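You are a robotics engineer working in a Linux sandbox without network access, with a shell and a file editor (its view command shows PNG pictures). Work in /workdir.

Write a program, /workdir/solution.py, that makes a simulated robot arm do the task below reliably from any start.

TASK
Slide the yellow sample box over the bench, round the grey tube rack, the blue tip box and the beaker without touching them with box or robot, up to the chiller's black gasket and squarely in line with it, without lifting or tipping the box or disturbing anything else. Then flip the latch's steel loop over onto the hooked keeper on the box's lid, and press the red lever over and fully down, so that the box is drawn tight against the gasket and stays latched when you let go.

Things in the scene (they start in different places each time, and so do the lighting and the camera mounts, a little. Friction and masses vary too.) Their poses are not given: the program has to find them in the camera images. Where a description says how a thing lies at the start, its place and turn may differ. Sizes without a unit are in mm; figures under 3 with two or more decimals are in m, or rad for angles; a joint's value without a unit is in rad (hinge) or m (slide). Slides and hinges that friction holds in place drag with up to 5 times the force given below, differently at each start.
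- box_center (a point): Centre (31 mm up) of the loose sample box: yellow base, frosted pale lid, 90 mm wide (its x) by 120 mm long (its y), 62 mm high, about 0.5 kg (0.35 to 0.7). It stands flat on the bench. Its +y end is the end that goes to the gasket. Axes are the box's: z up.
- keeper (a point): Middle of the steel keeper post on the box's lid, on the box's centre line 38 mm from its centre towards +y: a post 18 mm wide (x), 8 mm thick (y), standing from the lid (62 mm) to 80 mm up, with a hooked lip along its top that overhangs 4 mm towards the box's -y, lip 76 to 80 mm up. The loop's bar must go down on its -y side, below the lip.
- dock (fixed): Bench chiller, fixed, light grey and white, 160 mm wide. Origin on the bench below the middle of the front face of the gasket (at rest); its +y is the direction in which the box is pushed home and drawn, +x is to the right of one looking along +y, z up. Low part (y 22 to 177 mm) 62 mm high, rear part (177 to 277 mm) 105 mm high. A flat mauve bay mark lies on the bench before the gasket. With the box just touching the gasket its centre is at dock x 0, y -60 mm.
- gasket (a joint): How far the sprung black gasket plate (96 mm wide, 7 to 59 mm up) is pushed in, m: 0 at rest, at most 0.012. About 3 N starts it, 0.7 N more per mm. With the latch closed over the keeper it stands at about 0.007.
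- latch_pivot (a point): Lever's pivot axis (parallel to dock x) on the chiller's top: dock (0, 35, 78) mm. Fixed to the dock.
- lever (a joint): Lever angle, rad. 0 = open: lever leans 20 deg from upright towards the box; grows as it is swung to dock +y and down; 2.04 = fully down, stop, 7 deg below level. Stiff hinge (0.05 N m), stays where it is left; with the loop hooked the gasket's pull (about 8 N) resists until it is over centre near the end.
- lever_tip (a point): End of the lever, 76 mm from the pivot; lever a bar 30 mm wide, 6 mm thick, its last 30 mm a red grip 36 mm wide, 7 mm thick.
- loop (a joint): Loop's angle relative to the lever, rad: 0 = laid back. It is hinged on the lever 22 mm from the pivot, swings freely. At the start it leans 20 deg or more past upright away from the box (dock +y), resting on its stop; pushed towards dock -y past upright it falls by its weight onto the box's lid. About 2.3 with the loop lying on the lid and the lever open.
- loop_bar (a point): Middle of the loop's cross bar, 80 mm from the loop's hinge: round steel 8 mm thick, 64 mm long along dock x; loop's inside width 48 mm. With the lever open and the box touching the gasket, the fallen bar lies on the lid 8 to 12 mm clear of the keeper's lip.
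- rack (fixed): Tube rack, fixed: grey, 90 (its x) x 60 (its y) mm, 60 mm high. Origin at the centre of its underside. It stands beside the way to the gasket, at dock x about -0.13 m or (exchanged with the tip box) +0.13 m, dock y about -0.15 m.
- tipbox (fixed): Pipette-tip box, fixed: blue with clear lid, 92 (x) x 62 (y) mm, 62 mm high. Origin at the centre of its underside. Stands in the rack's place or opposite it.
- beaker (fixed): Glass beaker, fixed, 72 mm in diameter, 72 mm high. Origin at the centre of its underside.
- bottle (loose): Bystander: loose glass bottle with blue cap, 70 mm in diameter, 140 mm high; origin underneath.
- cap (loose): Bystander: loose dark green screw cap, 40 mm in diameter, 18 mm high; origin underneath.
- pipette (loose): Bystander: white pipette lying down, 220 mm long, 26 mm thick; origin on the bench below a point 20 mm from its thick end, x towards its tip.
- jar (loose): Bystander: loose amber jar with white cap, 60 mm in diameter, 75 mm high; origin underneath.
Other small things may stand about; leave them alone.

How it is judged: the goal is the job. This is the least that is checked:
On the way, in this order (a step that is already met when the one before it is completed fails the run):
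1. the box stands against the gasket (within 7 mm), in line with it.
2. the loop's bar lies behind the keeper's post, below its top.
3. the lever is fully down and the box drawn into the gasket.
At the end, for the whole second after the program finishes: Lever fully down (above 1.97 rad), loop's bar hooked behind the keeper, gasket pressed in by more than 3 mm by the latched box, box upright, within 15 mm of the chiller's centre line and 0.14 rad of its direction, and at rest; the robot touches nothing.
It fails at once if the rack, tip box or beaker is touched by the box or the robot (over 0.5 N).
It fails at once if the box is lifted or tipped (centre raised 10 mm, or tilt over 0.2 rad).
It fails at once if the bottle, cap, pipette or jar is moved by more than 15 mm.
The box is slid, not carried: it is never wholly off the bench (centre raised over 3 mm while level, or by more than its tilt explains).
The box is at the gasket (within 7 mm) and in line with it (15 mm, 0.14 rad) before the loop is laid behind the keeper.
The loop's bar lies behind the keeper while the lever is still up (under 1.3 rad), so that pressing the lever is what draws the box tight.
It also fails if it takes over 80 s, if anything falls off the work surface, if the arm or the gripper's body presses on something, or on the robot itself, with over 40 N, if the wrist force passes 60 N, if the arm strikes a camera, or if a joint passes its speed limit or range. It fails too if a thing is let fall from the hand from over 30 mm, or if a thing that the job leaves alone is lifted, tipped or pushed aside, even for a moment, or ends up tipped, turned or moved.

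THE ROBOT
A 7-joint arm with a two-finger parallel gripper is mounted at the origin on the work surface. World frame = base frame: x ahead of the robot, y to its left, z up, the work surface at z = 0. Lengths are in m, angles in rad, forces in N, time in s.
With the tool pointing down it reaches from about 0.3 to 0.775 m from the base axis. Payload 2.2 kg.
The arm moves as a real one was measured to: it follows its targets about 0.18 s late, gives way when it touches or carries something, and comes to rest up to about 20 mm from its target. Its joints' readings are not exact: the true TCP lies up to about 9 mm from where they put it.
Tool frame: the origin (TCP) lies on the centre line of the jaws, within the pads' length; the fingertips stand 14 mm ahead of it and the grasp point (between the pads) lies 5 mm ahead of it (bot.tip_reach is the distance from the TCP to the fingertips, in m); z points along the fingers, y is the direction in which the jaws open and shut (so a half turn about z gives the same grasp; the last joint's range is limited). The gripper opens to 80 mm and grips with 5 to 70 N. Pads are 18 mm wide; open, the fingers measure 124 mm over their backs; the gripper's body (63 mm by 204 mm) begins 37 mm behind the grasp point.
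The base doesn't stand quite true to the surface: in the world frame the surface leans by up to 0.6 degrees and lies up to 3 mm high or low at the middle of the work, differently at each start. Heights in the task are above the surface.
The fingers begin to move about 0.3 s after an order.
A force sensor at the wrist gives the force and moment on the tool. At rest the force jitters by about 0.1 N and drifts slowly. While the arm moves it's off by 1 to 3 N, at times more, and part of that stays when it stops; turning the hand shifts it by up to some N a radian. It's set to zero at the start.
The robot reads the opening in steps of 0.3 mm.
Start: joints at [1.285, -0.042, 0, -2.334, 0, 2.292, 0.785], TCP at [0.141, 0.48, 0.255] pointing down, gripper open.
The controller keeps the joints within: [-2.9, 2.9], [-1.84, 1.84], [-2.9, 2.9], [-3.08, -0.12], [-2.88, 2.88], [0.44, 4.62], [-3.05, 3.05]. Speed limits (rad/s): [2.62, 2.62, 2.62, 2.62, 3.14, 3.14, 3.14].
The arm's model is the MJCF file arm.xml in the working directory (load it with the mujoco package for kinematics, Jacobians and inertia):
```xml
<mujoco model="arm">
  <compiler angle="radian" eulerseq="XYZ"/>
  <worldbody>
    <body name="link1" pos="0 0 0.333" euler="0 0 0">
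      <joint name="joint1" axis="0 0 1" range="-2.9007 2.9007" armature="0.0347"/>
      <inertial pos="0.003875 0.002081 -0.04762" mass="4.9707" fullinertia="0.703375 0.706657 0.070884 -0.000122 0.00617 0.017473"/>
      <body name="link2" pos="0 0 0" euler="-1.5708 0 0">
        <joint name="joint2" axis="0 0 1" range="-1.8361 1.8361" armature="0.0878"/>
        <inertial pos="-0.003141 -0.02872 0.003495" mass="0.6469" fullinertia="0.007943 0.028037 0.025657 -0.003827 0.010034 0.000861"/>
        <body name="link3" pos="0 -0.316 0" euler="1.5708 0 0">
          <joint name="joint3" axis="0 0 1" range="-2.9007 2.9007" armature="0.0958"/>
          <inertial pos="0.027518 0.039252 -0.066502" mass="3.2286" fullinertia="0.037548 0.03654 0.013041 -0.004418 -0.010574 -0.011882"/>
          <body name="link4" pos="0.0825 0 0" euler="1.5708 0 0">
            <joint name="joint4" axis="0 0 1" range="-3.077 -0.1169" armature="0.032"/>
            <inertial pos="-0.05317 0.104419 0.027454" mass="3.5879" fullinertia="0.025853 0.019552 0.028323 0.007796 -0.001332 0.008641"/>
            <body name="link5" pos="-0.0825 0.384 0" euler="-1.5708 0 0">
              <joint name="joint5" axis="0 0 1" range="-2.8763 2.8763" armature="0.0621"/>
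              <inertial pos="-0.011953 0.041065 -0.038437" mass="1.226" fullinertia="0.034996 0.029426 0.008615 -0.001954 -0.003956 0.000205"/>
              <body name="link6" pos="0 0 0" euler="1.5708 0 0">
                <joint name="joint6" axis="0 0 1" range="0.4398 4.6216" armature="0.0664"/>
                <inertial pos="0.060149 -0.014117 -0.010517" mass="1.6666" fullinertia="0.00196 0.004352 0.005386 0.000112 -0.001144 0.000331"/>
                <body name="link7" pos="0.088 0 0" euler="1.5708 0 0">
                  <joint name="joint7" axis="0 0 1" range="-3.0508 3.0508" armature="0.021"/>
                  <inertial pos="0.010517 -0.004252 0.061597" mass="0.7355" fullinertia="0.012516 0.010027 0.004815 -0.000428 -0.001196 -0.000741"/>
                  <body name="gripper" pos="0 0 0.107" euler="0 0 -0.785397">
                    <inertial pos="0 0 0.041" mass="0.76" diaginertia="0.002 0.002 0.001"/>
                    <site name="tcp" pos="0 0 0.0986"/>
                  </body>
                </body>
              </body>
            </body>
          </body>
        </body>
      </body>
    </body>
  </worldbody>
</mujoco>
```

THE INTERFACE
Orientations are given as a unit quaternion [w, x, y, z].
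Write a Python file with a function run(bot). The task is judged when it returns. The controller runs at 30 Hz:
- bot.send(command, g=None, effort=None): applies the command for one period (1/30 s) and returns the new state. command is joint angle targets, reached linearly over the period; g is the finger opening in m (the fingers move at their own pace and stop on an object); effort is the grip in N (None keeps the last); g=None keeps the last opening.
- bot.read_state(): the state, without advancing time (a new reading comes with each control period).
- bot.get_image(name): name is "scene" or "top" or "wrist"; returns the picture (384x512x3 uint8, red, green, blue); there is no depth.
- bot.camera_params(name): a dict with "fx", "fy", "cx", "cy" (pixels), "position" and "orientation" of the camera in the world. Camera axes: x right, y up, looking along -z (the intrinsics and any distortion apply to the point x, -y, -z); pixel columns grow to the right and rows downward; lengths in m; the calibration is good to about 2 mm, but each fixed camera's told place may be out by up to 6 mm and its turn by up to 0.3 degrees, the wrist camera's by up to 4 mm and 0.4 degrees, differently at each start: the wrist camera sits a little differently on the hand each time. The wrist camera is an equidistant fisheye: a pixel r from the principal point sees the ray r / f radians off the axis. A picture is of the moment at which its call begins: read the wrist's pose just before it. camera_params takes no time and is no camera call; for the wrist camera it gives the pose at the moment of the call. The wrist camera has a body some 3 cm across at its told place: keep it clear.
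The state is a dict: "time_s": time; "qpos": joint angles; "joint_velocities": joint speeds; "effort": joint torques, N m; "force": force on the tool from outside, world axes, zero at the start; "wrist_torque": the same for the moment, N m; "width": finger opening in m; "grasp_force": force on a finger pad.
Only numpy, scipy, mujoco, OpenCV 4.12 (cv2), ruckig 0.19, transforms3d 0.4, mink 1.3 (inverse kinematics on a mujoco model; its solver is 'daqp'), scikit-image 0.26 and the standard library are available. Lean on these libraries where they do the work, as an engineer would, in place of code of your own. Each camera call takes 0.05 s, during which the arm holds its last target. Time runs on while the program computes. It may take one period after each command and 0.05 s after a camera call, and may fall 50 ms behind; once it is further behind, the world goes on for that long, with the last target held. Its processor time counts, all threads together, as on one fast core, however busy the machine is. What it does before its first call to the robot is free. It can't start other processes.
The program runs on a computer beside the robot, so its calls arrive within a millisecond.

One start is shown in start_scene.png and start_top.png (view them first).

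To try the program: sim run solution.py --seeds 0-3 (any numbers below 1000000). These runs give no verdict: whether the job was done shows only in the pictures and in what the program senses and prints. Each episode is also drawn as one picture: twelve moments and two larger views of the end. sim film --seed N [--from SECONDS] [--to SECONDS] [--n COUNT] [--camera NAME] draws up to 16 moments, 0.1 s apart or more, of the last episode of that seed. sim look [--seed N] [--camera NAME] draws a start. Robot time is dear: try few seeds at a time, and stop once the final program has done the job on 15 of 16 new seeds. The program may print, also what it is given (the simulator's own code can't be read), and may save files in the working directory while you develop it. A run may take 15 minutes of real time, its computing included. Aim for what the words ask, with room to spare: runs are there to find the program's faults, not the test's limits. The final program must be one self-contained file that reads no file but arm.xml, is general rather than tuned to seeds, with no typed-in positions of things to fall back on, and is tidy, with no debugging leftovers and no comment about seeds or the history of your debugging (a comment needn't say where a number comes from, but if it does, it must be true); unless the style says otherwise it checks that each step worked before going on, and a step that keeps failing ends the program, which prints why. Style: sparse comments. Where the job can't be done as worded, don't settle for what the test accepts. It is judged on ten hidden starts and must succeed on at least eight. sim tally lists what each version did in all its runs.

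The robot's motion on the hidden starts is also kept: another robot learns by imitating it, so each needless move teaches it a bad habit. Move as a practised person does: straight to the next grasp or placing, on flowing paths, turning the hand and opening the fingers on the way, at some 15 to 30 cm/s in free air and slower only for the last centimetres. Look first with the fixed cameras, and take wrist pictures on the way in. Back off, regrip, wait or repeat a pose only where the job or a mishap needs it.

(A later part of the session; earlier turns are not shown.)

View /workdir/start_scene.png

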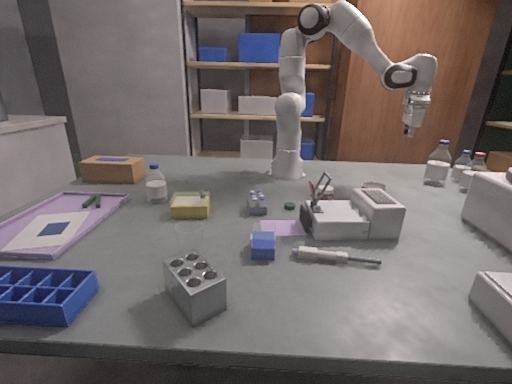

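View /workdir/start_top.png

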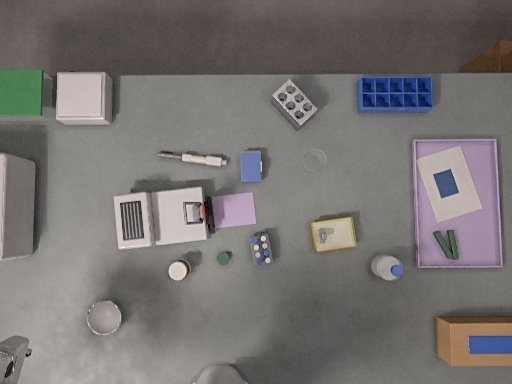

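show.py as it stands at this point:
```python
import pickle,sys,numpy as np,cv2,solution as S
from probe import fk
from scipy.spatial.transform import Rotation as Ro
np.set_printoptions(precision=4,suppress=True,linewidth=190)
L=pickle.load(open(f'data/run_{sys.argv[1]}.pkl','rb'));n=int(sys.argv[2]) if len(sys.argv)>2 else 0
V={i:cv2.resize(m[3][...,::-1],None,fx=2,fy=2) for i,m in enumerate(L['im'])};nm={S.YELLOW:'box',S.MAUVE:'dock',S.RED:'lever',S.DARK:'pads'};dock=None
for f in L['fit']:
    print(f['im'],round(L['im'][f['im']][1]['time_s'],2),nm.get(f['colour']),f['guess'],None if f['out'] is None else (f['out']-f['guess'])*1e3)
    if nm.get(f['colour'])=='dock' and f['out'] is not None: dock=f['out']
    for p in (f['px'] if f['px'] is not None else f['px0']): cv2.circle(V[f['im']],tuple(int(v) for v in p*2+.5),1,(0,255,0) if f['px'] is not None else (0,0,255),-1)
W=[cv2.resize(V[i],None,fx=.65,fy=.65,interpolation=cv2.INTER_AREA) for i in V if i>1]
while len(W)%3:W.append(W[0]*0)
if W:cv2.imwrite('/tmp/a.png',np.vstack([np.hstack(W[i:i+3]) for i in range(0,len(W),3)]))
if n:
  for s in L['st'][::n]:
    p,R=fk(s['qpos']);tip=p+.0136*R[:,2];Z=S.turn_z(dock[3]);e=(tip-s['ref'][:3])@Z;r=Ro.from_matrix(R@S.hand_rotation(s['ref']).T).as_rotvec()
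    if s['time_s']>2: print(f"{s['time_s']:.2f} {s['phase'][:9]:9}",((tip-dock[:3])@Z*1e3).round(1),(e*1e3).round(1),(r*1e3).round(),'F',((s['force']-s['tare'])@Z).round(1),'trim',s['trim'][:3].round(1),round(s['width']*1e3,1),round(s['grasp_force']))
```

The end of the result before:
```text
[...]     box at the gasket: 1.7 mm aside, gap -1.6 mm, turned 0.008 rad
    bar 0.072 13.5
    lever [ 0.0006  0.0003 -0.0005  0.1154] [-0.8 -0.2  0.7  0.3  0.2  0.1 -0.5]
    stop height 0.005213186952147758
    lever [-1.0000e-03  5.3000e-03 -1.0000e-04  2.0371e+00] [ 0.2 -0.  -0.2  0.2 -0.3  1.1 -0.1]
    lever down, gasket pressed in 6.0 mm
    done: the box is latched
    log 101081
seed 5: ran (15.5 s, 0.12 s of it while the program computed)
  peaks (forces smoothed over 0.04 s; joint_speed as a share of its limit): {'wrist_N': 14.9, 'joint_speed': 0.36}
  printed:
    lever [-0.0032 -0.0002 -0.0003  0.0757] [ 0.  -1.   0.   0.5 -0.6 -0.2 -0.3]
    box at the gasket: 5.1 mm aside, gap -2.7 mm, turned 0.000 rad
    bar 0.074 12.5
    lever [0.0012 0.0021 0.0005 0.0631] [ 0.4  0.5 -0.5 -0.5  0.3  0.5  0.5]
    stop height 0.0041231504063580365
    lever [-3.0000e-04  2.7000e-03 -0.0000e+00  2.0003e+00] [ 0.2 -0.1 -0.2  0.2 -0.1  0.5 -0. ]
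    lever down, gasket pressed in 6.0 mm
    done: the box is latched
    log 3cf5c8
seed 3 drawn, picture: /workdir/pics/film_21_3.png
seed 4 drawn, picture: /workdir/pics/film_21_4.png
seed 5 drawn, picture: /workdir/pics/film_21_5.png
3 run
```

```bash
cd /workdir; python show.py 101081; python show.py 9cae75;  python show.py 3cf5c8 2 | awk '!/^[0-9]+\.[0-9]+ / || ($1>6.2 && $1<8.8)|| ($1>12.2 && $1<13.7)'
```

View /tmp/a.png

```bash
cd /workdir; sim film --seed 5 --from 7.6 --to 13.6 --n 16 --camera scene
```

```text
1 0.05 pads [0. 0. 0.] [-1.3189  0.1378 -3.6334]
0 0.0 dock [ 0.5782  0.2185  0.     -0.0413] [-0.4685 -6.2372  0.     -7.9161]
2 2.33 box [ 0.4714 -0.1391  0.     -0.215 ] [  6.3804 -11.0151   4.5353 -29.4178]
2 2.33 dock [ 0.5841  0.2013  0.0045 -0.0492] [  8.8857   2.8433   6.1516 -23.2385]
3 3.05 box [ 0.4778 -0.1501  0.0045 -0.2444] [-1.2837 -1.0958 -1.6434 17.7341]
4 5.43 box [ 0.5721 -0.0541  0.0035 -0.0723] [ 0.3122  1.7449 -0.1391  5.6663]
4 5.43 dock [ 0.593   0.2041  0.0107 -0.0724] [-2.2339  0.0009 -7.7963 -0.7912]
5 6.12 box [ 0.5802  0.0505  0.0034 -0.0701] [ 0.1988  0.2077 -0.1512  2.4426]
5 6.12 dock [ 0.5908  0.2041  0.0029 -0.0732] [-2.0704  0.      1.0798  0.3863]
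6 7.93 box [ 0.584   0.1456  0.0034 -0.0698] [0.6708 0.5829 0.0838 5.3047]
1 0.05 pads [0. 0. 0.] [-0.7175  0.0181  0.8818]
0 0.0 dock [0.5802 0.069  0.     0.0232] [-0.3882 -3.4676  0.     17.0205]
2 2.81 box [ 0.477  -0.2928  0.     -0.1322] [  2.6471  -9.8747  -2.4607 -43.9337]
2 2.81 dock [ 0.5825  0.0556 -0.0025  0.0402] [  8.0527   2.2139   8.701  -29.5543]
3 3.52 box [ 0.4797 -0.3027 -0.0025 -0.1761] [-1.5371  2.1751 -0.2621 19.2373]
4 6.04 box [ 0.5945 -0.1963 -0.0001  0.0128] [ 1.1713  1.8635 -0.8574 11.7416]
4 6.04 dock [0.5905 0.0578 0.0062 0.0107] [-1.5182  3.0872 -7.6463  0.4118]
5 6.79 box [ 0.5917 -0.0849 -0.0008  0.0144] [ 0.0956 -0.0237 -0.1178  1.482 ]
5 6.79 dock [ 0.589   0.0609 -0.0014  0.0111] [-2.3928  0.      1.1717 -0.0021]
6 8.54 box [ 0.589   0.0015 -0.0006  0.015 ] [-0.0951  0.5477  0.0678 -8.3749]
1 0.05 pads [0. 0. 0.] [-3.1357 -0.6369 -2.1402]
0 0.0 dock [ 0.5966  0.0514  0.     -0.0152] [-0.561  -3.991   0.      1.6305]
2 2.82 box [ 0.4747 -0.307   0.     -0.2468] [  1.8456 -16.0224  -3.0761 -34.6938]
2 2.82 dock [ 0.5978  0.0314 -0.0031 -0.0135] [ 10.9574   3.0892  11.0826 -30.944 ]
3 3.53 box [ 0.4766 -0.323  -0.0031 -0.2815] [-1.566   2.867   0.4958 11.7567]
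4 5.88 box [ 0.578  -0.2155 -0.0008 -0.0812] [ 0.8217  2.3187 -0.1873 10.668 ]
4 5.88 dock [ 0.6088  0.0345  0.008  -0.0445] [-1.9063  3.0109 -7.7619 -0.1028]
5 6.6 box [ 0.6024 -0.1117 -0.0001 -0.0409] [ 0.2382 -0.0292  0.0874  3.8126]
5 6.6 dock [ 0.6069  0.0375  0.0002 -0.0446] [-2.5085  0.      1.0639 -0.0546]
6 8.38 box [ 0.6038 -0.0213  0.0009 -0.04  ] [ 0.0466  1.2845  0.0573 -4.4012]
6.27 slide_hom [   1.3 -163.4   68.9] [ 1.6 -2.2  2.2] [ 1. -3.  3.] F [-0.4 -1.6  3.4] trim [1.2 0.6 3.4] 17.6 30
6.33 slide_hom [   2.5 -153.9   68.9] [ 2.  -2.4  2.3] [ 2. -3.  2.] F [-0.5 -2.3  3.9] trim [1.1 0.8 3.4] 17.6 30
6.40 slide_hom [   3.4 -143.7   69. ] [ 2.1 -2.1  2.4] [ 3. -2.  2.] F [-0.2 -2.2  3.9] trim [0.9 1.  3.5] 17.6 30
6.47 slide_hom [   4.  -133.    69.1] [ 2.1 -1.4  2.5] [ 3. -2.  3.] F [ 0.3 -2.5  3.8] trim [0.8 1.2 3.5] 17.6 30
6.53 slide_hom [   4.2 -122.1   69.2] [ 2.1 -0.6  2.6] [ 4. -1.  3.] F [ 0.3 -2.   3.3] trim [0.6 1.3 3.6] 17.6 30
6.60 slide_hom [   4.3 -111.5   69.3] [2.  0.1 2.7] [ 4. -1.  4.] F [ 0.  -1.5  4. ] trim [0.4 1.3 3.6] 17.6 30
6.72 slide_hom [  4.1 -93.9  69.4] [1.8 2.6 2.8] [ 3. -0.  4.] F [-0.4 -1.2  5.1] trim [0.3 1.4 3.7] 17.6 30
6.78 slide_hom [  3.8 -85.   69.5] [1.5 1.6 2.9] [3. 0. 5.] F [-0.5 -2.1  4.2] trim [0.1 1.2 3.8] 17.6 30
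6.85 slide_hom [  3.4 -76.5  69.6] [1.5 0.2 3. ] [ 3. -0.  4.] F [ 0.6 -1.6  3.5] trim [-0.   1.1  3.9] 17.6 30
6.92 slide_hom [  2.8 -68.1  69.7] [ 1.5 -1.   3.1] [ 3. -1.  2.] F [ 0.1 -2.1  3.9] trim [-0.1  1.2  3.9] 17.6 30
6.98 slide_hom [  2.1 -59.7  69.7] [ 1.5 -1.6  3.1] [ 3. -1.  2.] F [-0.  -2.1  4.1] trim [-0.2  1.3  3.9] 17.6 30
7.05 slide_hom [  1.4 -51.4  69.8] [ 1.4 -1.6  3.2] [ 4. -0.  2.] F [ 0.1 -1.8  4.6] trim [-0.3  1.4  4. ] 17.6 30
7.12 slide_hom [  0.9 -43.5  69.9] [ 1.2 -1.   3.3] [5. 0. 2.] F [-0.7 -2.3  4.5] trim [-0.5  1.5  4.2] 17.6 30
7.18 slide_hom [  0.8 -36.5  69.9] [1.1 0.  3.3] [5. 0. 2.] F [-0.9 -1.3  4.9] trim [-0.5  1.6  4.3] 17.6 30
7.25 slide_hom [  1.  -30.9  70. ] [1.3 1.1 3.4] [6. 0. 3.] F [-0.2 -1.9  5.3] trim [-0.6  1.6  4.5] 17.6 30
7.32 slide_hom [  1.3 -26.6  70.1] [1.6 1.8 3.5] [ 7. -0.  4.] F [-0.3 -1.3  4.4] trim [-0.8  1.5  4.7] 17.6 30
7.38 slide_hom [  1.4 -23.7  70.1] [1.8 2.1 3.5] [ 7. -1.  5.] F [ 0.2 -1.8  4. ] trim [-0.9  1.3  4.8] 17.6 30
7.45 slide_hom [  1.5 -21.8  70.1] [1.8 1.7 3.5] [ 7. -1.  6.] F [-0.3 -2.1  4.9] trim [-1.   1.2  4.9] 17.6 30
7.52 slide_hom [  1.5 -21.2  70.1] [1.8 0.1 3.5] [ 6. -1.  6.] F [-1.5 -3.   5.7] trim [-1.2  1.1  5.2] 17.6 30
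7.58 slide_hom [  1.5 -21.2  70.1] [ 1.8 -1.8  3.5] [ 5. -1.  5.] F [-1.4 -3.8  5. ] trim [-1.3  1.1  5.4] 17.6 30
7.65 dock_box  [  1.5 -21.1  70.2] [ 1.8 -3.7  3.5] [ 5. -1.  4.] F [-1.5 -4.7  5.1] trim [-0.7  0.5  4.8] 17.6 30
7.72 dock_box  [  1.5 -21.1  70.2] [ 1.9 -5.8  3.6] [ 4. -1.  3.] F [-1.  -2.5  1.6] trim [ 0.1 -0.2  3.8] 17.6 30
7.78 dock_box  [  1.6 -21.1  70.3] [ 1.9 -5.6  3.5] [ 4. -1.  2.] F [-3.7 -3.   2.7] trim [ 0.5 -0.6  3.4] 17.6 30
7.85 dock_box  [  1.6 -21.1  70.3] [ 1.6 -5.1  3.1] [ 4. -1.  2.] F [-3.3 -1.9  1.6] trim [ 0.7 -0.7  3.1] 17.6 30
7.92 dock_box  [  1.6 -21.3  70.3] [ 1.2 -4.3  2.2] [ 3. -1.  2.] F [-1.9 -1.6  0.7] trim [ 0.8 -0.8  3. ] 17.6 30
7.98 dock_box  [  1.8 -21.3  70.4] [ 0.8 -3.3  1.3] [ 3. -1.  2.] F [-0.3 -0.1 -0.5] trim [ 0.7 -0.5  2.9] 21.0 0
8.05 dock_box  [  1.9 -20.7  70.5] [ 0.5 -1.9  0.6] [ 3. -1.  3.] F [ 0.3 -0.1 -0.4] trim [ 0.7 -0.3  2.8] 26.8 0
8.12 dock_box  [  2.  -19.4  70.9] [ 0.5 -0.3  0. ] [ 2. -2.  6.] F [-0.2 -0.3 -1.2] trim [ 0.7 -0.1  2.7] 33.1 0
8.18 dock_box  [  2.8 -18.1  73.4] [ 1.3  1.  -0.3] [ 2. -5.  7.] F [ 0.2  0.1 -1.5] trim [ 0.6 -0.1  2.7] 38.3 0
8.25 dock_box  [  4.  -17.2  79.3] [ 2.5  1.9 -0.5] [ 2. -9.  4.] F [ 0.3  1.  -1.5] trim [ 0.5 -0.2  2.8] 39.5 0
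8.32 dock_box  [  4.7 -16.8  88.4] [ 3.2  2.3 -0.5] [  3. -11.   2.] F [ 0.3  0.2 -1.1] trim [ 0.2 -0.4  2.8] 40.0 0
8.38 dock_box  [  4.8 -17.1  99.7] [ 3.3  2.  -0.5] [  3. -11.   1.] F [-0.   0.2 -1.6] trim [-0.  -0.5  2.8] 40.0 0
8.50 flip_loop [  4.  -18.4 120.5] [2.5 0.7 2.4] [ 4. -9. -1.] F [-0.2  0.2  0.5] trim [-0.3 -0.7  3. ] 40.0 0
8.57 flip_loop [  3.4 -18.9 131.4] [2.  0.1 1.3] [ 4. -9. -1.] F [ 0.6  0.5 -0.7] trim [-0.5 -0.7  2.8] 40.0 0
8.63 flip_loop [  2.6 -18.6 141.8] [ 1.3 -0.3  0.1] [ 4. -7. -1.] F [ 0.1 -0.  -0.4] trim [-0.6 -0.7  2.8] 40.0 0
8.70 flip_loop [  1.7 -16.8 151.5] [ 0.7 -0.4 -0.9] [ 4. -6.  0.] F [ 1.4 -1.9 -0.6] trim [-0.7 -0.7  2.8] 40.0 0
8.77 flip_loop [  0.5 -13.  160.5] [ 0.   0.  -1.5] [ 5. -2.  2.] F [ 0.9 -0.5 -0.1] trim [-0.7 -0.6  2.9] 38.9 0
12.22 close_lev [ -4.1  79.4 123.1] [-2.2 -0.2  2.1] [2. 2. 2.] F [-1.4 -1.   3.2] trim [0.4 1.2 2.3] 0.6 1
12.28 close_lev [ -4.2  83.7 117.9] [-2.3 -0.1  2. ] [2. 2. 2.] F [-1.7 -0.8  2. ] trim [0.6 1.2 2.1] 0.6 1
12.35 close_lev [ -4.3  87.5 112.1] [-2.4  0.1  1.7] [1. 2. 2.] F [-1.9 -0.6  2.1] trim [0.8 1.2 1.9] 0.6 1
12.42 close_lev [ -4.3  90.8 105.7] [-2.4  0.2  1.1] [2. 2. 2.] F [-1.4 -1.   2.1] trim [1.  1.2 1.8] 0.6 1
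12.48 close_lev [-3.9 93.4 99.2] [-2.   0.2  0.5] [2. 1. 2.] F [-1.  -0.6  1. ] trim [1.2 1.1 1.7] 0.6 1
12.55 close_lev [-3.1 95.4 93.2] [-1.2  0.3  0.1] [ 2. -1.  1.] F [-0.9 -0.8  0.4] trim [1.3 1.1 1.7] 0.6 1
12.62 close_lev [-2.3 96.8 88.2] [-0.4  0.5 -0.2] [ 3. -3.  2.] F [-0.4 -0.5  0.8] trim [1.4 1.1 1.7] 0.6 1
12.68 close_lev [-1.7 97.6 84.2] [ 0.2  0.6 -0.4] [ 3. -4.  3.] F [-0.5 -0.7  0.6] trim [1.4 1.  1.7] 0.6 1
12.75 close_lev [-1.5 98.  81. ] [ 0.4  0.6 -0.5] [ 3. -5.  4.] F [-0.  -0.3  0.8] trim [1.4 1.  1.8] 0.6 1
12.82 close_lev [-1.3 98.  79.2] [0.6 0.4 0.4] [ 3. -5.  4.] F [-7.4 -2.1 14.1] trim [1.4 0.9 1.8] 0.6 7
12.88 close_lev [-1.1 98.1 79.4] [0.8 0.3 3.3] [ 3. -6.  4.] F [-2.8 -1.7  7.1] trim [1.3 0.9 1.7] 0.6 4
12.95 close_lev [-1.1 98.1 79.4] [0.8 0.2 5.9] [ 3. -6.  4.] F [-2.8 -1.5  7.9] trim [1.2 0.9 1.4] 0.6 4
13.02 close_lev [-1.2 98.1 79.2] [0.7 0.1 8.4] [ 3. -6.  4.] F [-2.9 -1.7  9.9] trim [1.2 0.9 0.9] 0.6 5
13.08 close_lev [-1.2 98.1 79.1] [ 0.7  0.1 11. ] [ 3. -5.  4.] F [-3.1 -1.8 12.3] trim [1.1 0.9 0.1] 0.6 6
13.15 close_lev [-1.3 98.1 79. ] [ 0.6  0.1 13.5] [ 3. -5.  4.] F [-3.9 -2.1 14.7] trim [-0.  -0.   1.9] 0.6 7
13.22 close_lev [-1.1 98.1 79.4] [ 0.8  0.2 15.1] [ 3. -6.  4.] F [-3.1 -1.7  5.7] trim [-0.6 -0.5  2.8] 0.6 2
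13.28 close_lev [-1.1 98.1 79.8] [ 0.7  0.1 13.5] [ 3. -6.  4.] F [-0.3 -0.4  1.2] trim [-0.8 -0.6  2.5] 0.6 1
13.35 close_lev [-1.5 98.  81.1] [0.3 0.  9.3] [ 3. -5.  4.] F [ 0.6  0.5 -0.7] trim [-0.8 -0.6  1.5] 0.6 0
13.42 close_lev [-2.7 97.7 84. ] [-1.  -0.2  2.8] [ 2. -2.  4.] F [ 0.3  0.2 -1. ] trim [-0.8 -0.6  0.8] 0.6 0
13.48 close_lev [-4.  97.1 89.2] [-2.2 -0.2 -3.8] [1. 2. 3.] F [ 0.   0.4 -0.8] trim [-0.7 -0.6  0.7] 0.6 0
13.55 close_lev [-4.2 95.8 96.7] [-2.4  0.3 -8.3] [0. 4. 2.] F [-0.3  0.4 -0.1] trim [-0.5 -0.6  1.2] 0.6 0
13.62 close_lev [ -3.3  93.3 106.4] [-1.4  1.  -9.7] [-0.  2. -0.] F [-0.2  1.1 -1.4] trim [-0.3 -0.7  1.9] 0.6 0
13.68 close_lev [ -1.6  89.6 118.5] [ 0.3  1.5 -8.4] [-0. -2. -1.] F [-0.1  0.4 -1.3] trim [-0.3 -0.8  2.6] 0.6 0
```

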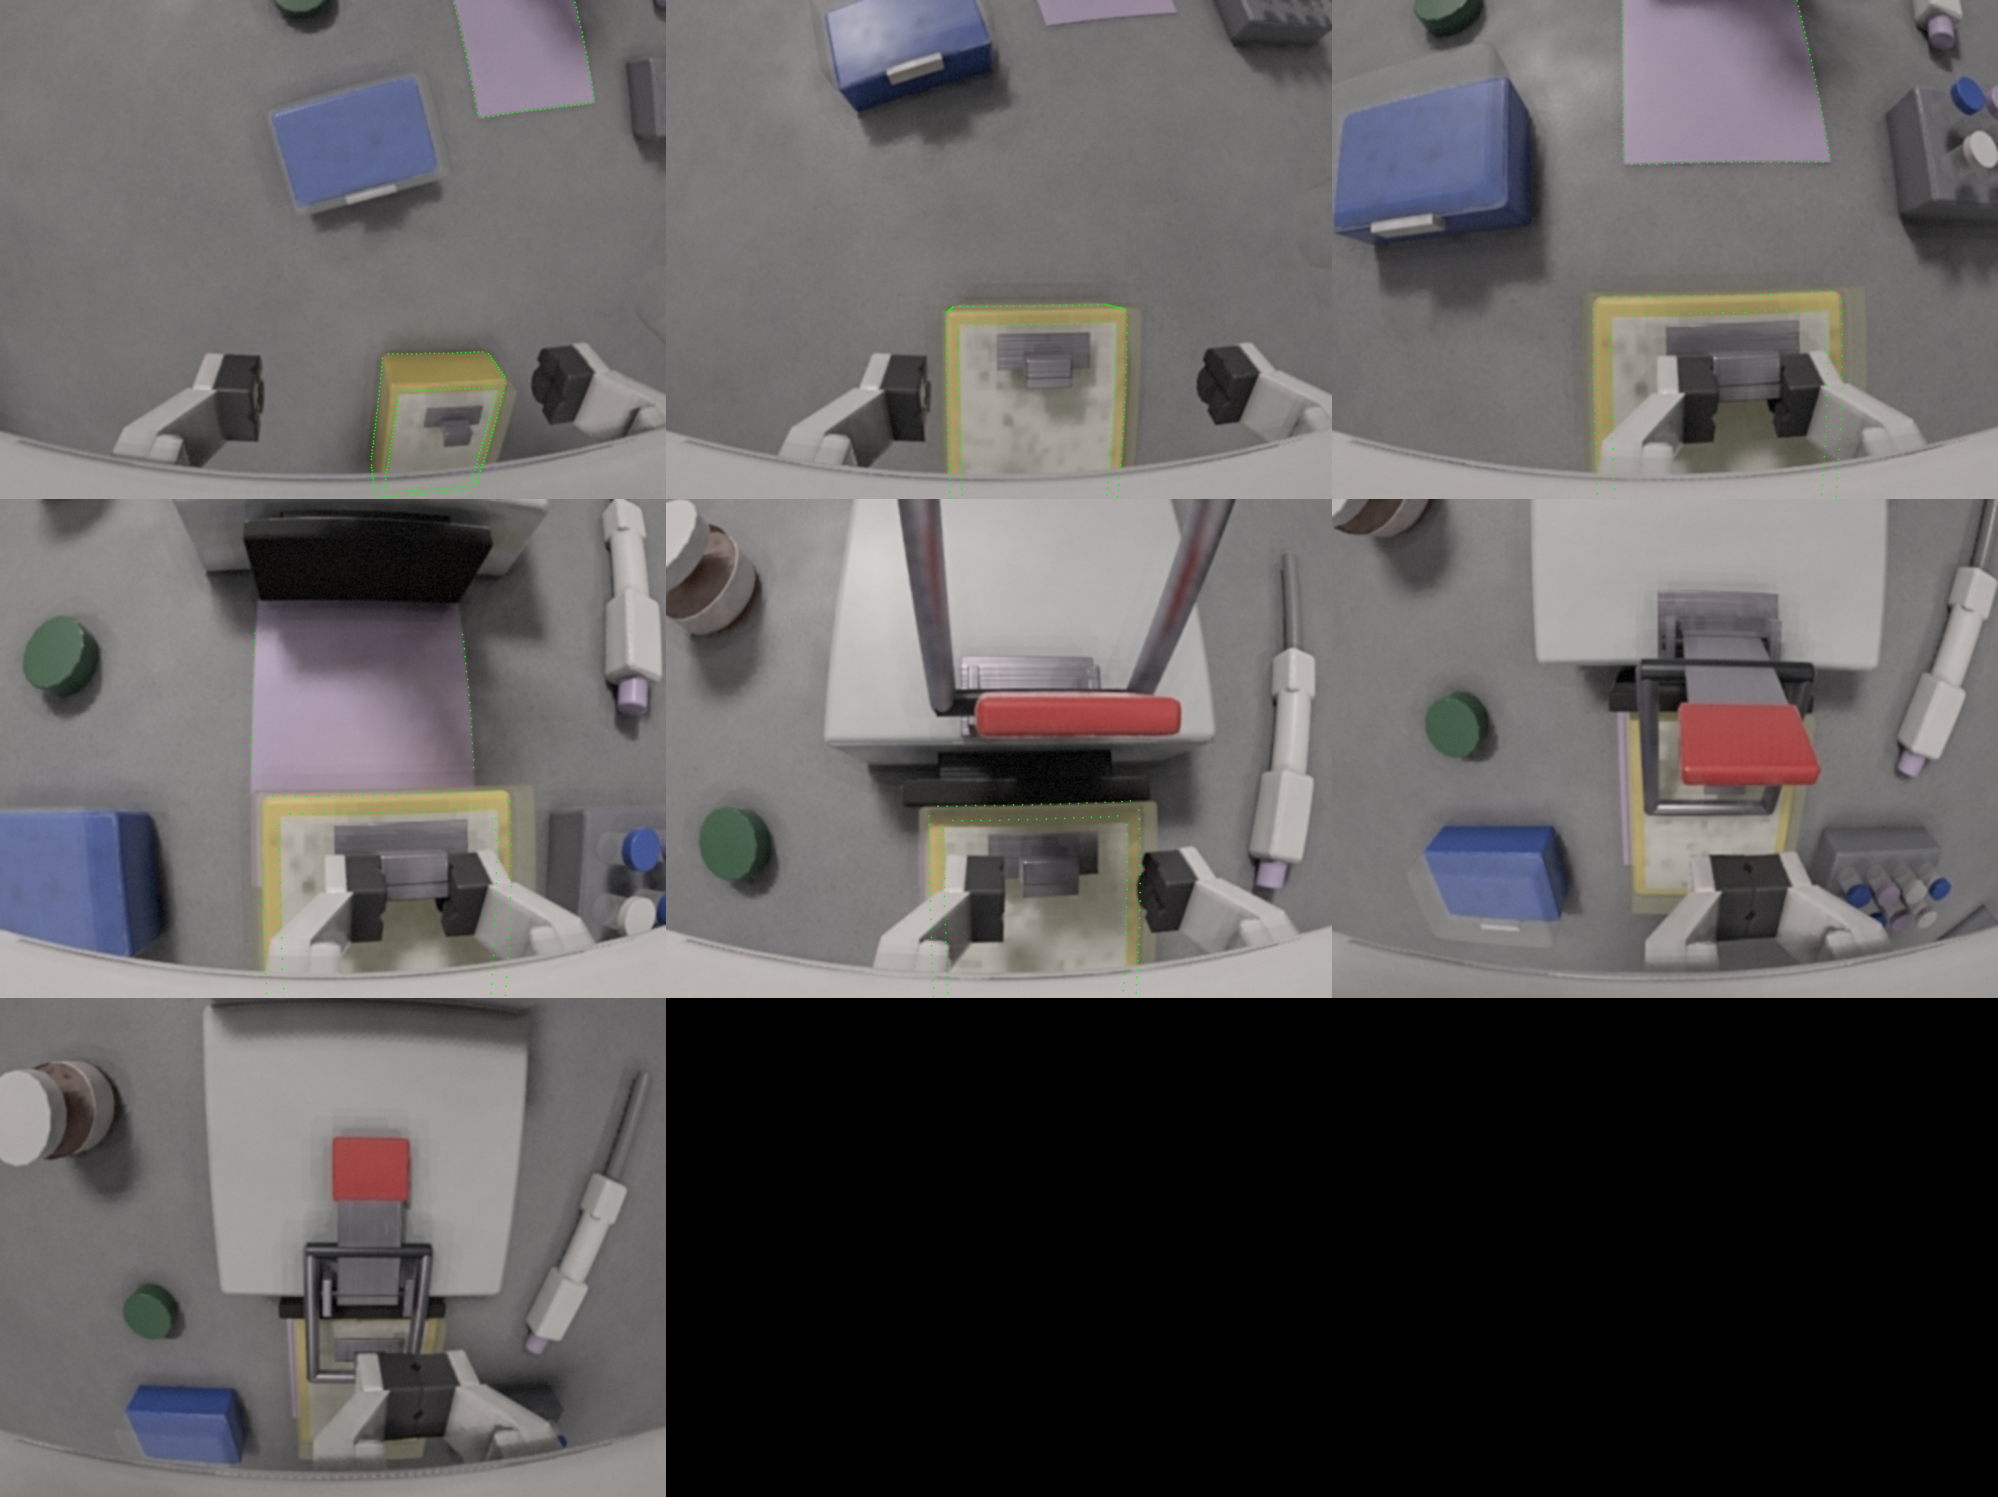

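```text
picture: /workdir/pics/part_0_5.png
```

View /workdir/pics/part_0_5.png

```bash
cd /workdir; sed -n '/- motion/,$p' solution.py
```

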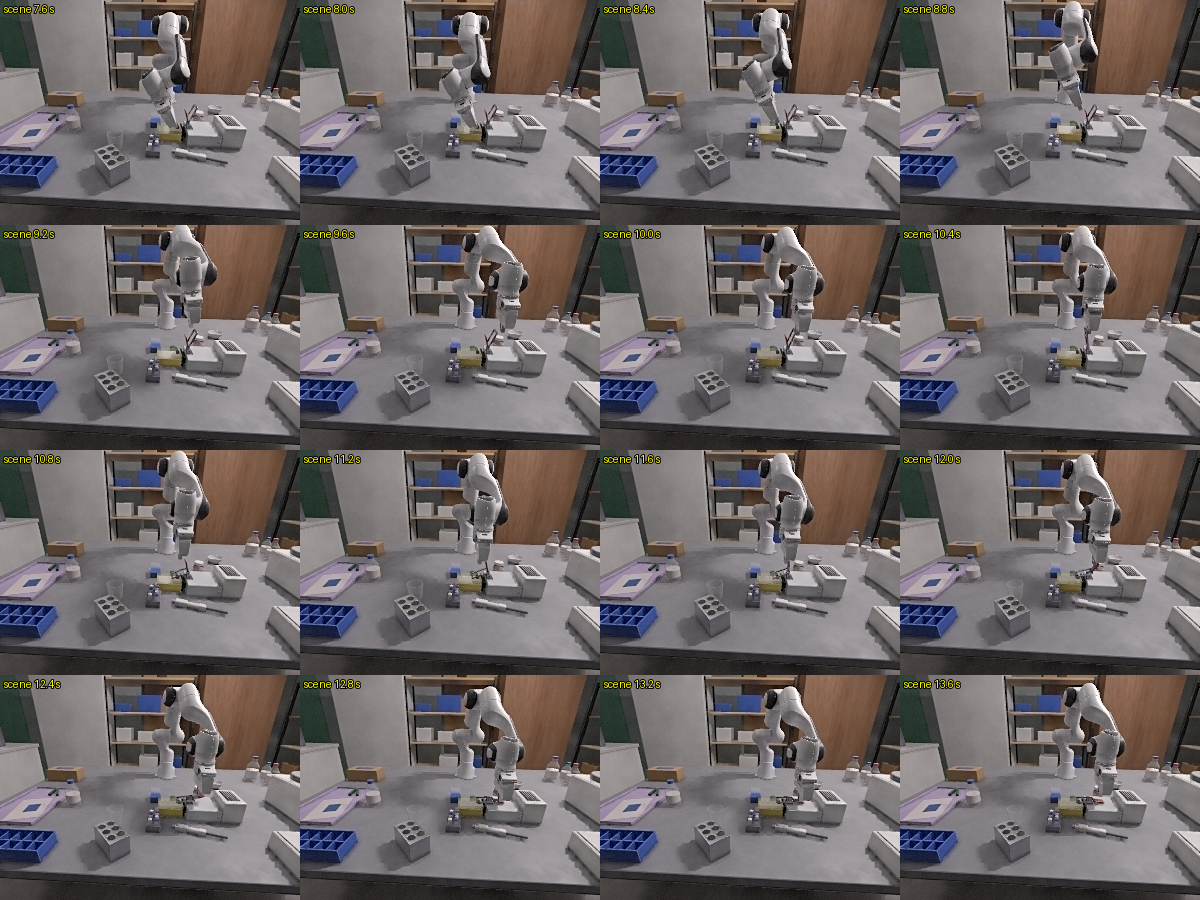

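```text
# ---------------------------------------------------------------- motion

class Arm:
    """Follows a smoothed stream of hand poses, making up for the servo's lag, friction and sag."""

    JOINT_STIFFNESS = np.diag([40, 30, 50, 25, 35, 25, 10.0])
    JOINT_DAMPING = np.diag([4.4, 6.5, 5.1, 5.6, 3.1, 2, 1])
    HAND_STIFFNESS = np.diag([400.0] * 3 + [15.0] * 3)
    HAND_DAMPING = np.diag([37.0] * 3 + [2.0] * 3)
    FRICTION = np.array([0.6, 1.0, 0.45, 0.8, 0.65, 0.45, 0.4])
    GAIN = np.array([600.0] * 3 + [25.0, 25.0, 20.0])
    PROPORTIONAL, INTEGRAL = 0.3, 2.0
    TRIM_LIMIT = np.array([22.0] * 3 + [2.5] * 3)
    TURN_RATE = 0.8
    WINDOW = np.hanning(15)[1:-1] / np.hanning(15).sum()

    def __init__(self, bot):
        self.bot = bot
        self.model = mujoco.MjModel.from_xml_path("arm.xml")
        self.data = mujoco.MjData(self.model)
        self.ik = mink.Configuration(self.model)
        self.reach_task = mink.FrameTask("tcp", "site", position_cost=1.0, orientation_cost=0.3)
        self.posture_task = mink.PostureTask(self.model, cost=[0, 0, 0.003, 0, 0, 0, 0])
        self.limits = [mink.ConfigurationLimit(self.model, min_distance_from_limits=0.05)]

        self.state = bot.read_state()
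        q = np.array(self.state["qpos"])
        self.ik.update(q)
        self.posture_task.set_target(q)
        self.goal = self.hand()
        self.trail = deque([self.goal] * len(self.WINDOW), maxlen=len(self.WINDOW))
        self.sent = deque([self.goal] * 4, maxlen=4)
        self.joints = deque([q] * 3, maxlen=3)
        self.pull, self.trim = np.zeros(6), np.zeros(6)
        self.tare = np.zeros(3)
        self.resting_trim = None
        self.hold_down = 0.0
        self.opening = None
        self.mount_error = np.zeros(3)
        self.coasted = False

    def tool(self):
        self.data.qpos[:] = self.state["qpos"]
        mujoco.mj_kinematics(self.model, self.data)
        return self.data.site_xpos[0].copy(), self.data.site_xmat[0].reshape(3, 3).copy()

    def hand(self):
        position, rotation = self.tool()
        yaw = np.arctan2(rotation[1, 1], rotation[0, 1])
        return np.r_[position + self.bot.tip_reach * rotation[:, 2], yaw, np.arcsin(rotation[2, 0])]

    def force(self):
        return self.state["force"] - self.tare

    def zero_force(self):
        self.tare = np.array(self.state["force"])

    def look(self):
        self.state = self.bot.read_state()
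        tool, params = self.tool(), self.bot.camera_params("wrist")
        view = View(self.bot.get_image("wrist"), params, tool, self.state["width"])
        view.eye += tool[1] @ self.mount_error
        self.coasted = True
        return view

    def solve(self, hand):
        rotation = hand_rotation(hand)
        position = hand[:3] - self.bot.tip_reach * rotation[:, 2]
        self.reach_task.set_target(mink.SE3.from_rotation_and_translation(mink.SO3.from_matrix(rotation), position))
        for _ in range(2):
            tasks = [self.reach_task, self.posture_task]
            self.ik.integrate_inplace(mink.solve_ik(self.ik, tasks, DT, "daqp", 1e-4, limits=self.limits), DT)
        if np.linalg.norm(self.reach_task.compute_error(self.ik)[:3]) > 0.01:
            raise Stop("the way is out of the arm's reach")
        return self.ik.q

    def error(self):
        """How far the hand is from the pose that the delayed servo should have reached by now."""
        position, rotation = self.tool()
        due = self.sent[0]
        turn = Rotation.from_matrix(hand_rotation(due) @ rotation.T).as_rotvec()
        return np.r_[due[:3] - position - self.bot.tip_reach * rotation[:, 2], turn]

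    def step(self):
        if self.resting_trim is not None:
            self.pull = 0.7 * self.pull
            self.trim = 0.7 * self.trim + 0.3 * self.resting_trim
        elif not self.coasted:
            self.pull = self.GAIN * self.error()
            if self.hold_down:
                self.pull[2] = self.force()[2] - self.hold_down
            self.trim = (self.trim + self.INTEGRAL * DT * self.pull).clip(-self.TRIM_LIMIT, self.TRIM_LIMIT)

        self.trail.append(self.goal)
        hand = self.WINDOW @ np.array(self.trail)
        self.sent.append(hand)
        self.joints.append(self.solve(hand))
        if self.coasted:  # the arm ran on through this step while a picture was taken
            self.coasted = False
            return

        before, q, after = self.joints
        speed = (after - before) / (2 * DT)
        model, data = self.model, self.ik.data
        flange, tip, inertial = np.zeros((6, 7)), np.zeros((6, 7)), np.zeros(7)
        mujoco.mj_jacBody(model, data, flange[:3], flange[3:], model.body("gripper").id)
        mujoco.mj_jac(model, data, tip[:3], tip[3:], hand[:3], model.body("gripper").id)
        mujoco.mj_makeM(model, data)
        mujoco.mj_mulM(model, data, inertial, (after - 2 * q + before) / DT ** 2)
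        torque = ((self.JOINT_DAMPING + flange.T @ self.HAND_DAMPING @ flange) @ speed + inertial
                  + self.FRICTION * np.tanh(speed / 0.02)
                  + tip.T @ (self.PROPORTIONAL * self.pull + self.trim) - tip[2] * self.hold_down)
        command = q + np.linalg.solve(self.JOINT_STIFFNESS + flange.T @ self.HAND_STIFFNESS @ flange, torque)
        self.state = self.bot.send(command, self.opening, GRIP_FORCE)
        if np.linalg.norm(self.force()) > FORCE_LIMIT:
            raise Stop("the hand met something unexpected")

    def follow(self, way, speed, until=None):
        """Lead the goal through the hand poses; the hand trails it and rounds the corners.
        Returns True if until() cut the move short."""
        time_left = DT
        for target in way:
            while True:
                gap = target - self.goal
                needed = max(np.linalg.norm(gap[:3]) / speed, abs(gap[3:]).max() / self.TURN_RATE)
                if needed <= time_left:
                    self.goal, time_left = target, time_left - needed
                    break
                self.goal, time_left = self.goal + gap * time_left / needed, DT
                self.step()
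                if until and until():
                    return True
        if time_left < DT / 2:
            self.step()
        return False

    def wait(self, seconds, until=None):
        for _ in range(round(seconds / DT)):
            if until and until():
                return True
            self.step()
        return bool(until and until())

    def halt(self, offset):
        """Drop the rest of the move and ease to the given offset from where the hand is."""
        self.trail.extend([self.sent[-1]] * len(self.trail))
        self.goal = np.r_[self.hand()[:3] + offset, self.sent[-1][3:]]

    @contextmanager
    def unloading(self, trim):
        """Go back to a trim from free air, so that the hand does not spring when contact ends."""
        self.resting_trim, self.hold_down = trim, 0.0
        yield
        self.resting_trim = None


# ---------------------------------------------------------------- the job

class Job:
    def __init__(self, bot):
        self.arm = arm = Arm(bot)
        top = View(bot.get_image("top"), bot.camera_params("top"))
        arm.mount_error = wrist_mount_error(arm.look())
        self.dock, self.box = find_dock(top), find_box(top)
        self.bench = Bench(top, self.dock, self.box)
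        self.bench.plan(relative(self.dock, self.box))
        self.lever = 0.05

    def repeat(self, attempt, failure):
        for _ in range(TRIES):
            if attempt():
                return
            print(failure)
        raise Stop(f"{failure}, {TRIES} times")

    def run(self):
        self.approach_box()
        self.repeat(self.dock_box, "the box did not get home to the gasket")
        self.repeat(self.flip_loop, "the loop does not lie behind the keeper")
        self.repeat(self.close_lever, "the latch did not close on the box")

    def see_box(self, view, spread, search):
        box = fit_box(view, self.box, spread, search)
        if box is not None:
            self.box = box
        return box is not None

    def see_dock(self, view):
        front = relative(self.dock, self.box)[1] + BOX_SIZE[1] / 2 + 0.008
        if front < MARK_NEAR_Y:
            dock = fit_dock(view, self.dock, (0.01, 0.01, 0.005, 0.03), 24)
        else:
            dock = fit_dock(view, self.dock, (0.005, 0, 0.001, 0.005), 14, min(front, -0.045))
        if dock is not None:
            self.dock = dock

    def see_lever(self, view, slack):
        fit = fit_lever(view, self.dock, np.array(slack))
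        if fit is not None:
            self.dock, self.lever = fit
        return fit is not None

    def approach_box(self):
        arm, from_above = self.arm, self.box

        def sight():
            view = arm.look()
            if not self.see_box(view, (0.02, 0.02, 0.01, 0.05), 44):
                arm.wait(0.2)
                return False
            self.dock[:3] += self.box[:3] - from_above[:3]
            self.see_dock(view)
            return True

        arm.follow([hand_pose(self.box, 0.080, 0.185, SLIDE_LEAN / 4)], 0.30)
        self.repeat(sight, "the wrist camera does not show the box")

    def grip_keeper(self):
        arm = self.arm
        arm.opening = 0.08
        arm.follow([hand_pose(self.box, HOLD_Y + 0.004, HOLD_Z + 0.048, SLIDE_LEAN)], 0.20)
        arm.follow([hand_pose(self.box, HOLD_Y, HOLD_Z + 0.026, SLIDE_LEAN)], 0.11)
        arm.wait(1.0, lambda: arm.state["width"] > 0.075)
        if not self.see_box(arm.look(), (0.005, 0.005, 0.005, 0.03), 14):
            return False
        arm.opening = 0.034
        arm.zero_force()

        def on_lid():
            return arm.force()[2] > 5

        bumped = arm.follow([hand_pose(self.box, HOLD_Y, HOLD_Z, SLIDE_LEAN)], 0.06, on_lid)
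        arm.wait(0.1)
        arm.opening = 0.0
        arm.wait(1.0, lambda: on_lid() or arm.state["width"] < 0.027)
        if bumped or on_lid():
            arm.halt((0, 0, 0.003))
            arm.wait(0.4)
        else:
            arm.zero_force()
        arm.wait(1.0, lambda: arm.state["grasp_force"] > 0.7 * GRIP_FORCE or arm.state["width"] < 0.01)
        if not self.holding():
            arm.opening = 0.08
            arm.wait(0.5)
            return False
        return True

    def holding(self):
        return abs(self.arm.state["width"] - 0.018) < 0.004

    def slide_home(self):
        arm = self.arm
        hold = relative(self.box, arm.goal)
        hold[[0, 3]] = 0
        arm.hold_down = HOLD_DOWN_FORCE
        height = arm.goal[2]

        def hand_for(box):
            hand = np.r_[compose(compose(self.dock, box), hold), SLIDE_LEAN]
            hand[2] = height
            return hand

        def box_now():
            return compose(arm.hand(), relative(hold, np.zeros(4)))

        pushes = [1.5]

        def push():
            return -(arm.force() @ turn_z(self.dock[3]))[1]

        def slipped():
            pushes.append(push())
            return not self.holding()

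        def at_gasket():
            due = relative(self.dock, box_now())[1] > HOME_Y - 0.0025
            return push() > max(1.0, np.median(pushes[-20:])) + (2.2 if due else 5.0)

        way = self.bench.plan(relative(self.dock, box_now()))[1:]
        for look_at in (-0.20, -0.10):
            stretch, way = way[way[:, 1] < look_at], way[way[:, 1] >= look_at]
            if len(stretch):
                if arm.follow(map(hand_for, stretch), 0.15, slipped):
                    break
                view = arm.look()
                self.box = box_now()
                if self.see_box(view, (0.002, 0.002, 0.001, 0.03), 10):
                    hold = relative(self.box, arm.hand())
                self.see_dock(view)
        touched = (self.holding()
                   and not arm.follow(map(hand_for, way), 0.12, slipped)
                   and not arm.follow([hand_for((0, HOME_Y - 0.003, 0, 0))], 0.05, slipped)
                   and (arm.follow([hand_for((0, HOME_Y + 0.014, 0, 0))], 0.03, at_gasket) or arm.wait(0.8, at_gasket)))
        self.box = box_now()
        return touched

    def dock_box(self):
        arm = self.arm
        self.repeat(self.grip_keeper, "the fingers did not get hold of the keeper")
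        free_trim = arm.trim
        touched = self.slide_home()
        arm.halt(turn_z(self.dock[3]) @ (0, 0.002, 0))
        arm.opening = 0.04
        with arm.unloading(free_trim):
            arm.wait(0.3)
        arm.follow([arm.goal + (0, 0, 0.085, 0, 0)], 0.18)
        view = arm.look()
        self.see_box(view, (0.003, 0.003, 0.0003, 0.02), 14)
        if not touched:
            return False
        self.dock[2] = self.box[2]
        self.see_lever(view, (0.005, 0.001, 0.001))
        x, y, _, yaw = relative(self.dock, self.box)
        print(f"box at the gasket: {x * 1000:.1f} mm aside, gap {(HOME_Y - y) * 1000:.1f} mm, turned {yaw:.3f} rad")
        return abs(x) < 0.008 and y > HOME_Y - 0.005 and abs(yaw) < 0.07

    def flip_loop(self):
        arm, dock = self.arm, self.dock
        arm.opening = 0.0
        rest = self.lever + LEVER_OPEN_LEAN + LOOP_REST
        _, bar_y, bar_z = loop_bar(self.lever, rest)
        behind = BAR_RADIUS + PAD_HALF_WIDTH
        arm.follow([hand_pose(dock, bar_y - 0.055, bar_z + 0.022, SLIDE_LEAN / 2),
                    hand_pose(dock, bar_y + 0.010, bar_z + 0.028),
                    hand_pose(dock, bar_y + behind + 0.022, bar_z + 0.015)], 0.18)
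        arm.follow([hand_pose(dock, bar_y + behind + 0.020, bar_z - 0.014)], 0.12)
        arc = [loop_bar(self.lever, lean) + (0, behind, -0.011) for lean in np.linspace(rest, -0.2, 6)]
        arm.follow([hand_pose(dock, y, z) for _, y, z in arc], 0.10)
        _, tip_y, tip_z = on_lever(self.lever, (0, -GRIP_HALF_THICKNESS, 0.076))
        arm.follow([hand_pose(dock, tip_y - PAD_HALF_WIDTH - 0.014, arc[-1][2])], 0.12)
        arm.follow([hand_pose(dock, tip_y - PAD_HALF_WIDTH - 0.012, tip_z - 0.012)], 0.10)
        arm.wait(0.15)
        for _ in range(2):
            view = arm.look()
            if loop_is_laid(view, self.box):
                self.see_lever(view, (0.004, 0.004, 0.001))
                return True
            arm.wait(0.3)
        return False

    def close_lever(self):
        arm, dock = self.arm, self.dock

        def pressing(angle):
            """The fingertips' front edge leads; past level their rear edge bears on the grip."""
            _, y, z = on_lever(angle, (0, -GRIP_HALF_THICKNESS, 0.064 + 0.003 * angle))
            past_level = max(0.0, angle + LEVER_OPEN_LEAN - np.pi / 2)
            return hand_pose(dock, y - PAD_HALF_WIDTH, z + 2 * PAD_HALF_WIDTH * np.tan(past_level))

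        loads = deque([0.0], maxlen=3)

        def on_stop():
            loads.append(arm.force()[2])
            return min(loads) > LEVER_FORCE

        arm.zero_force()
        free_trim, down = arm.trim, pressing(LEVER_STOP)
        arm.follow(map(pressing, np.linspace(min(self.lever + 0.1, 1.7), LEVER_STOP - 0.2, 16)), 0.10)
        pressed = arm.follow([down, down - (0, 0, 0.016, 0, 0)], 0.04, on_stop) or arm.wait(0.8, on_stop)
        pressed = pressed and abs(arm.hand()[2] - down[2]) < 0.008
        print("stop height", arm.hand()[2] - down[2])
        arm.halt((0, 0, 0))
        with arm.unloading(free_trim):
            arm.follow([down + (0, 0, 0.03, 0, 0)], 0.16)
        arm.follow([hand_pose(dock, 0.065, 0.175)], 0.18)
        arm.wait(0.45)

        view = arm.look()
        if not self.see_lever(view, (0.004, 0.005, 0.002)):
            raise Stop("the wrist camera does not show the lever")
        if not pressed or self.lever < LEVER_STOP - 0.25:
            before = pressing(self.lever - 0.3)
            arm.follow([np.r_[before[:2], arm.goal[2:]], before], 0.15)
            return False
        travel = gasket_travel(view, self.dock)
        print(f"lever down, gasket pressed in {travel * 1000:.1f} mm")
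        if travel < 0.003:
            raise Stop("the lever is down but has not drawn the box into the gasket")
        return True


def run(bot):
    try:
        Job(bot).run()
        print("done: the box is latched")
    except Stop as reason:
        print(f"stopped: {reason}")
```

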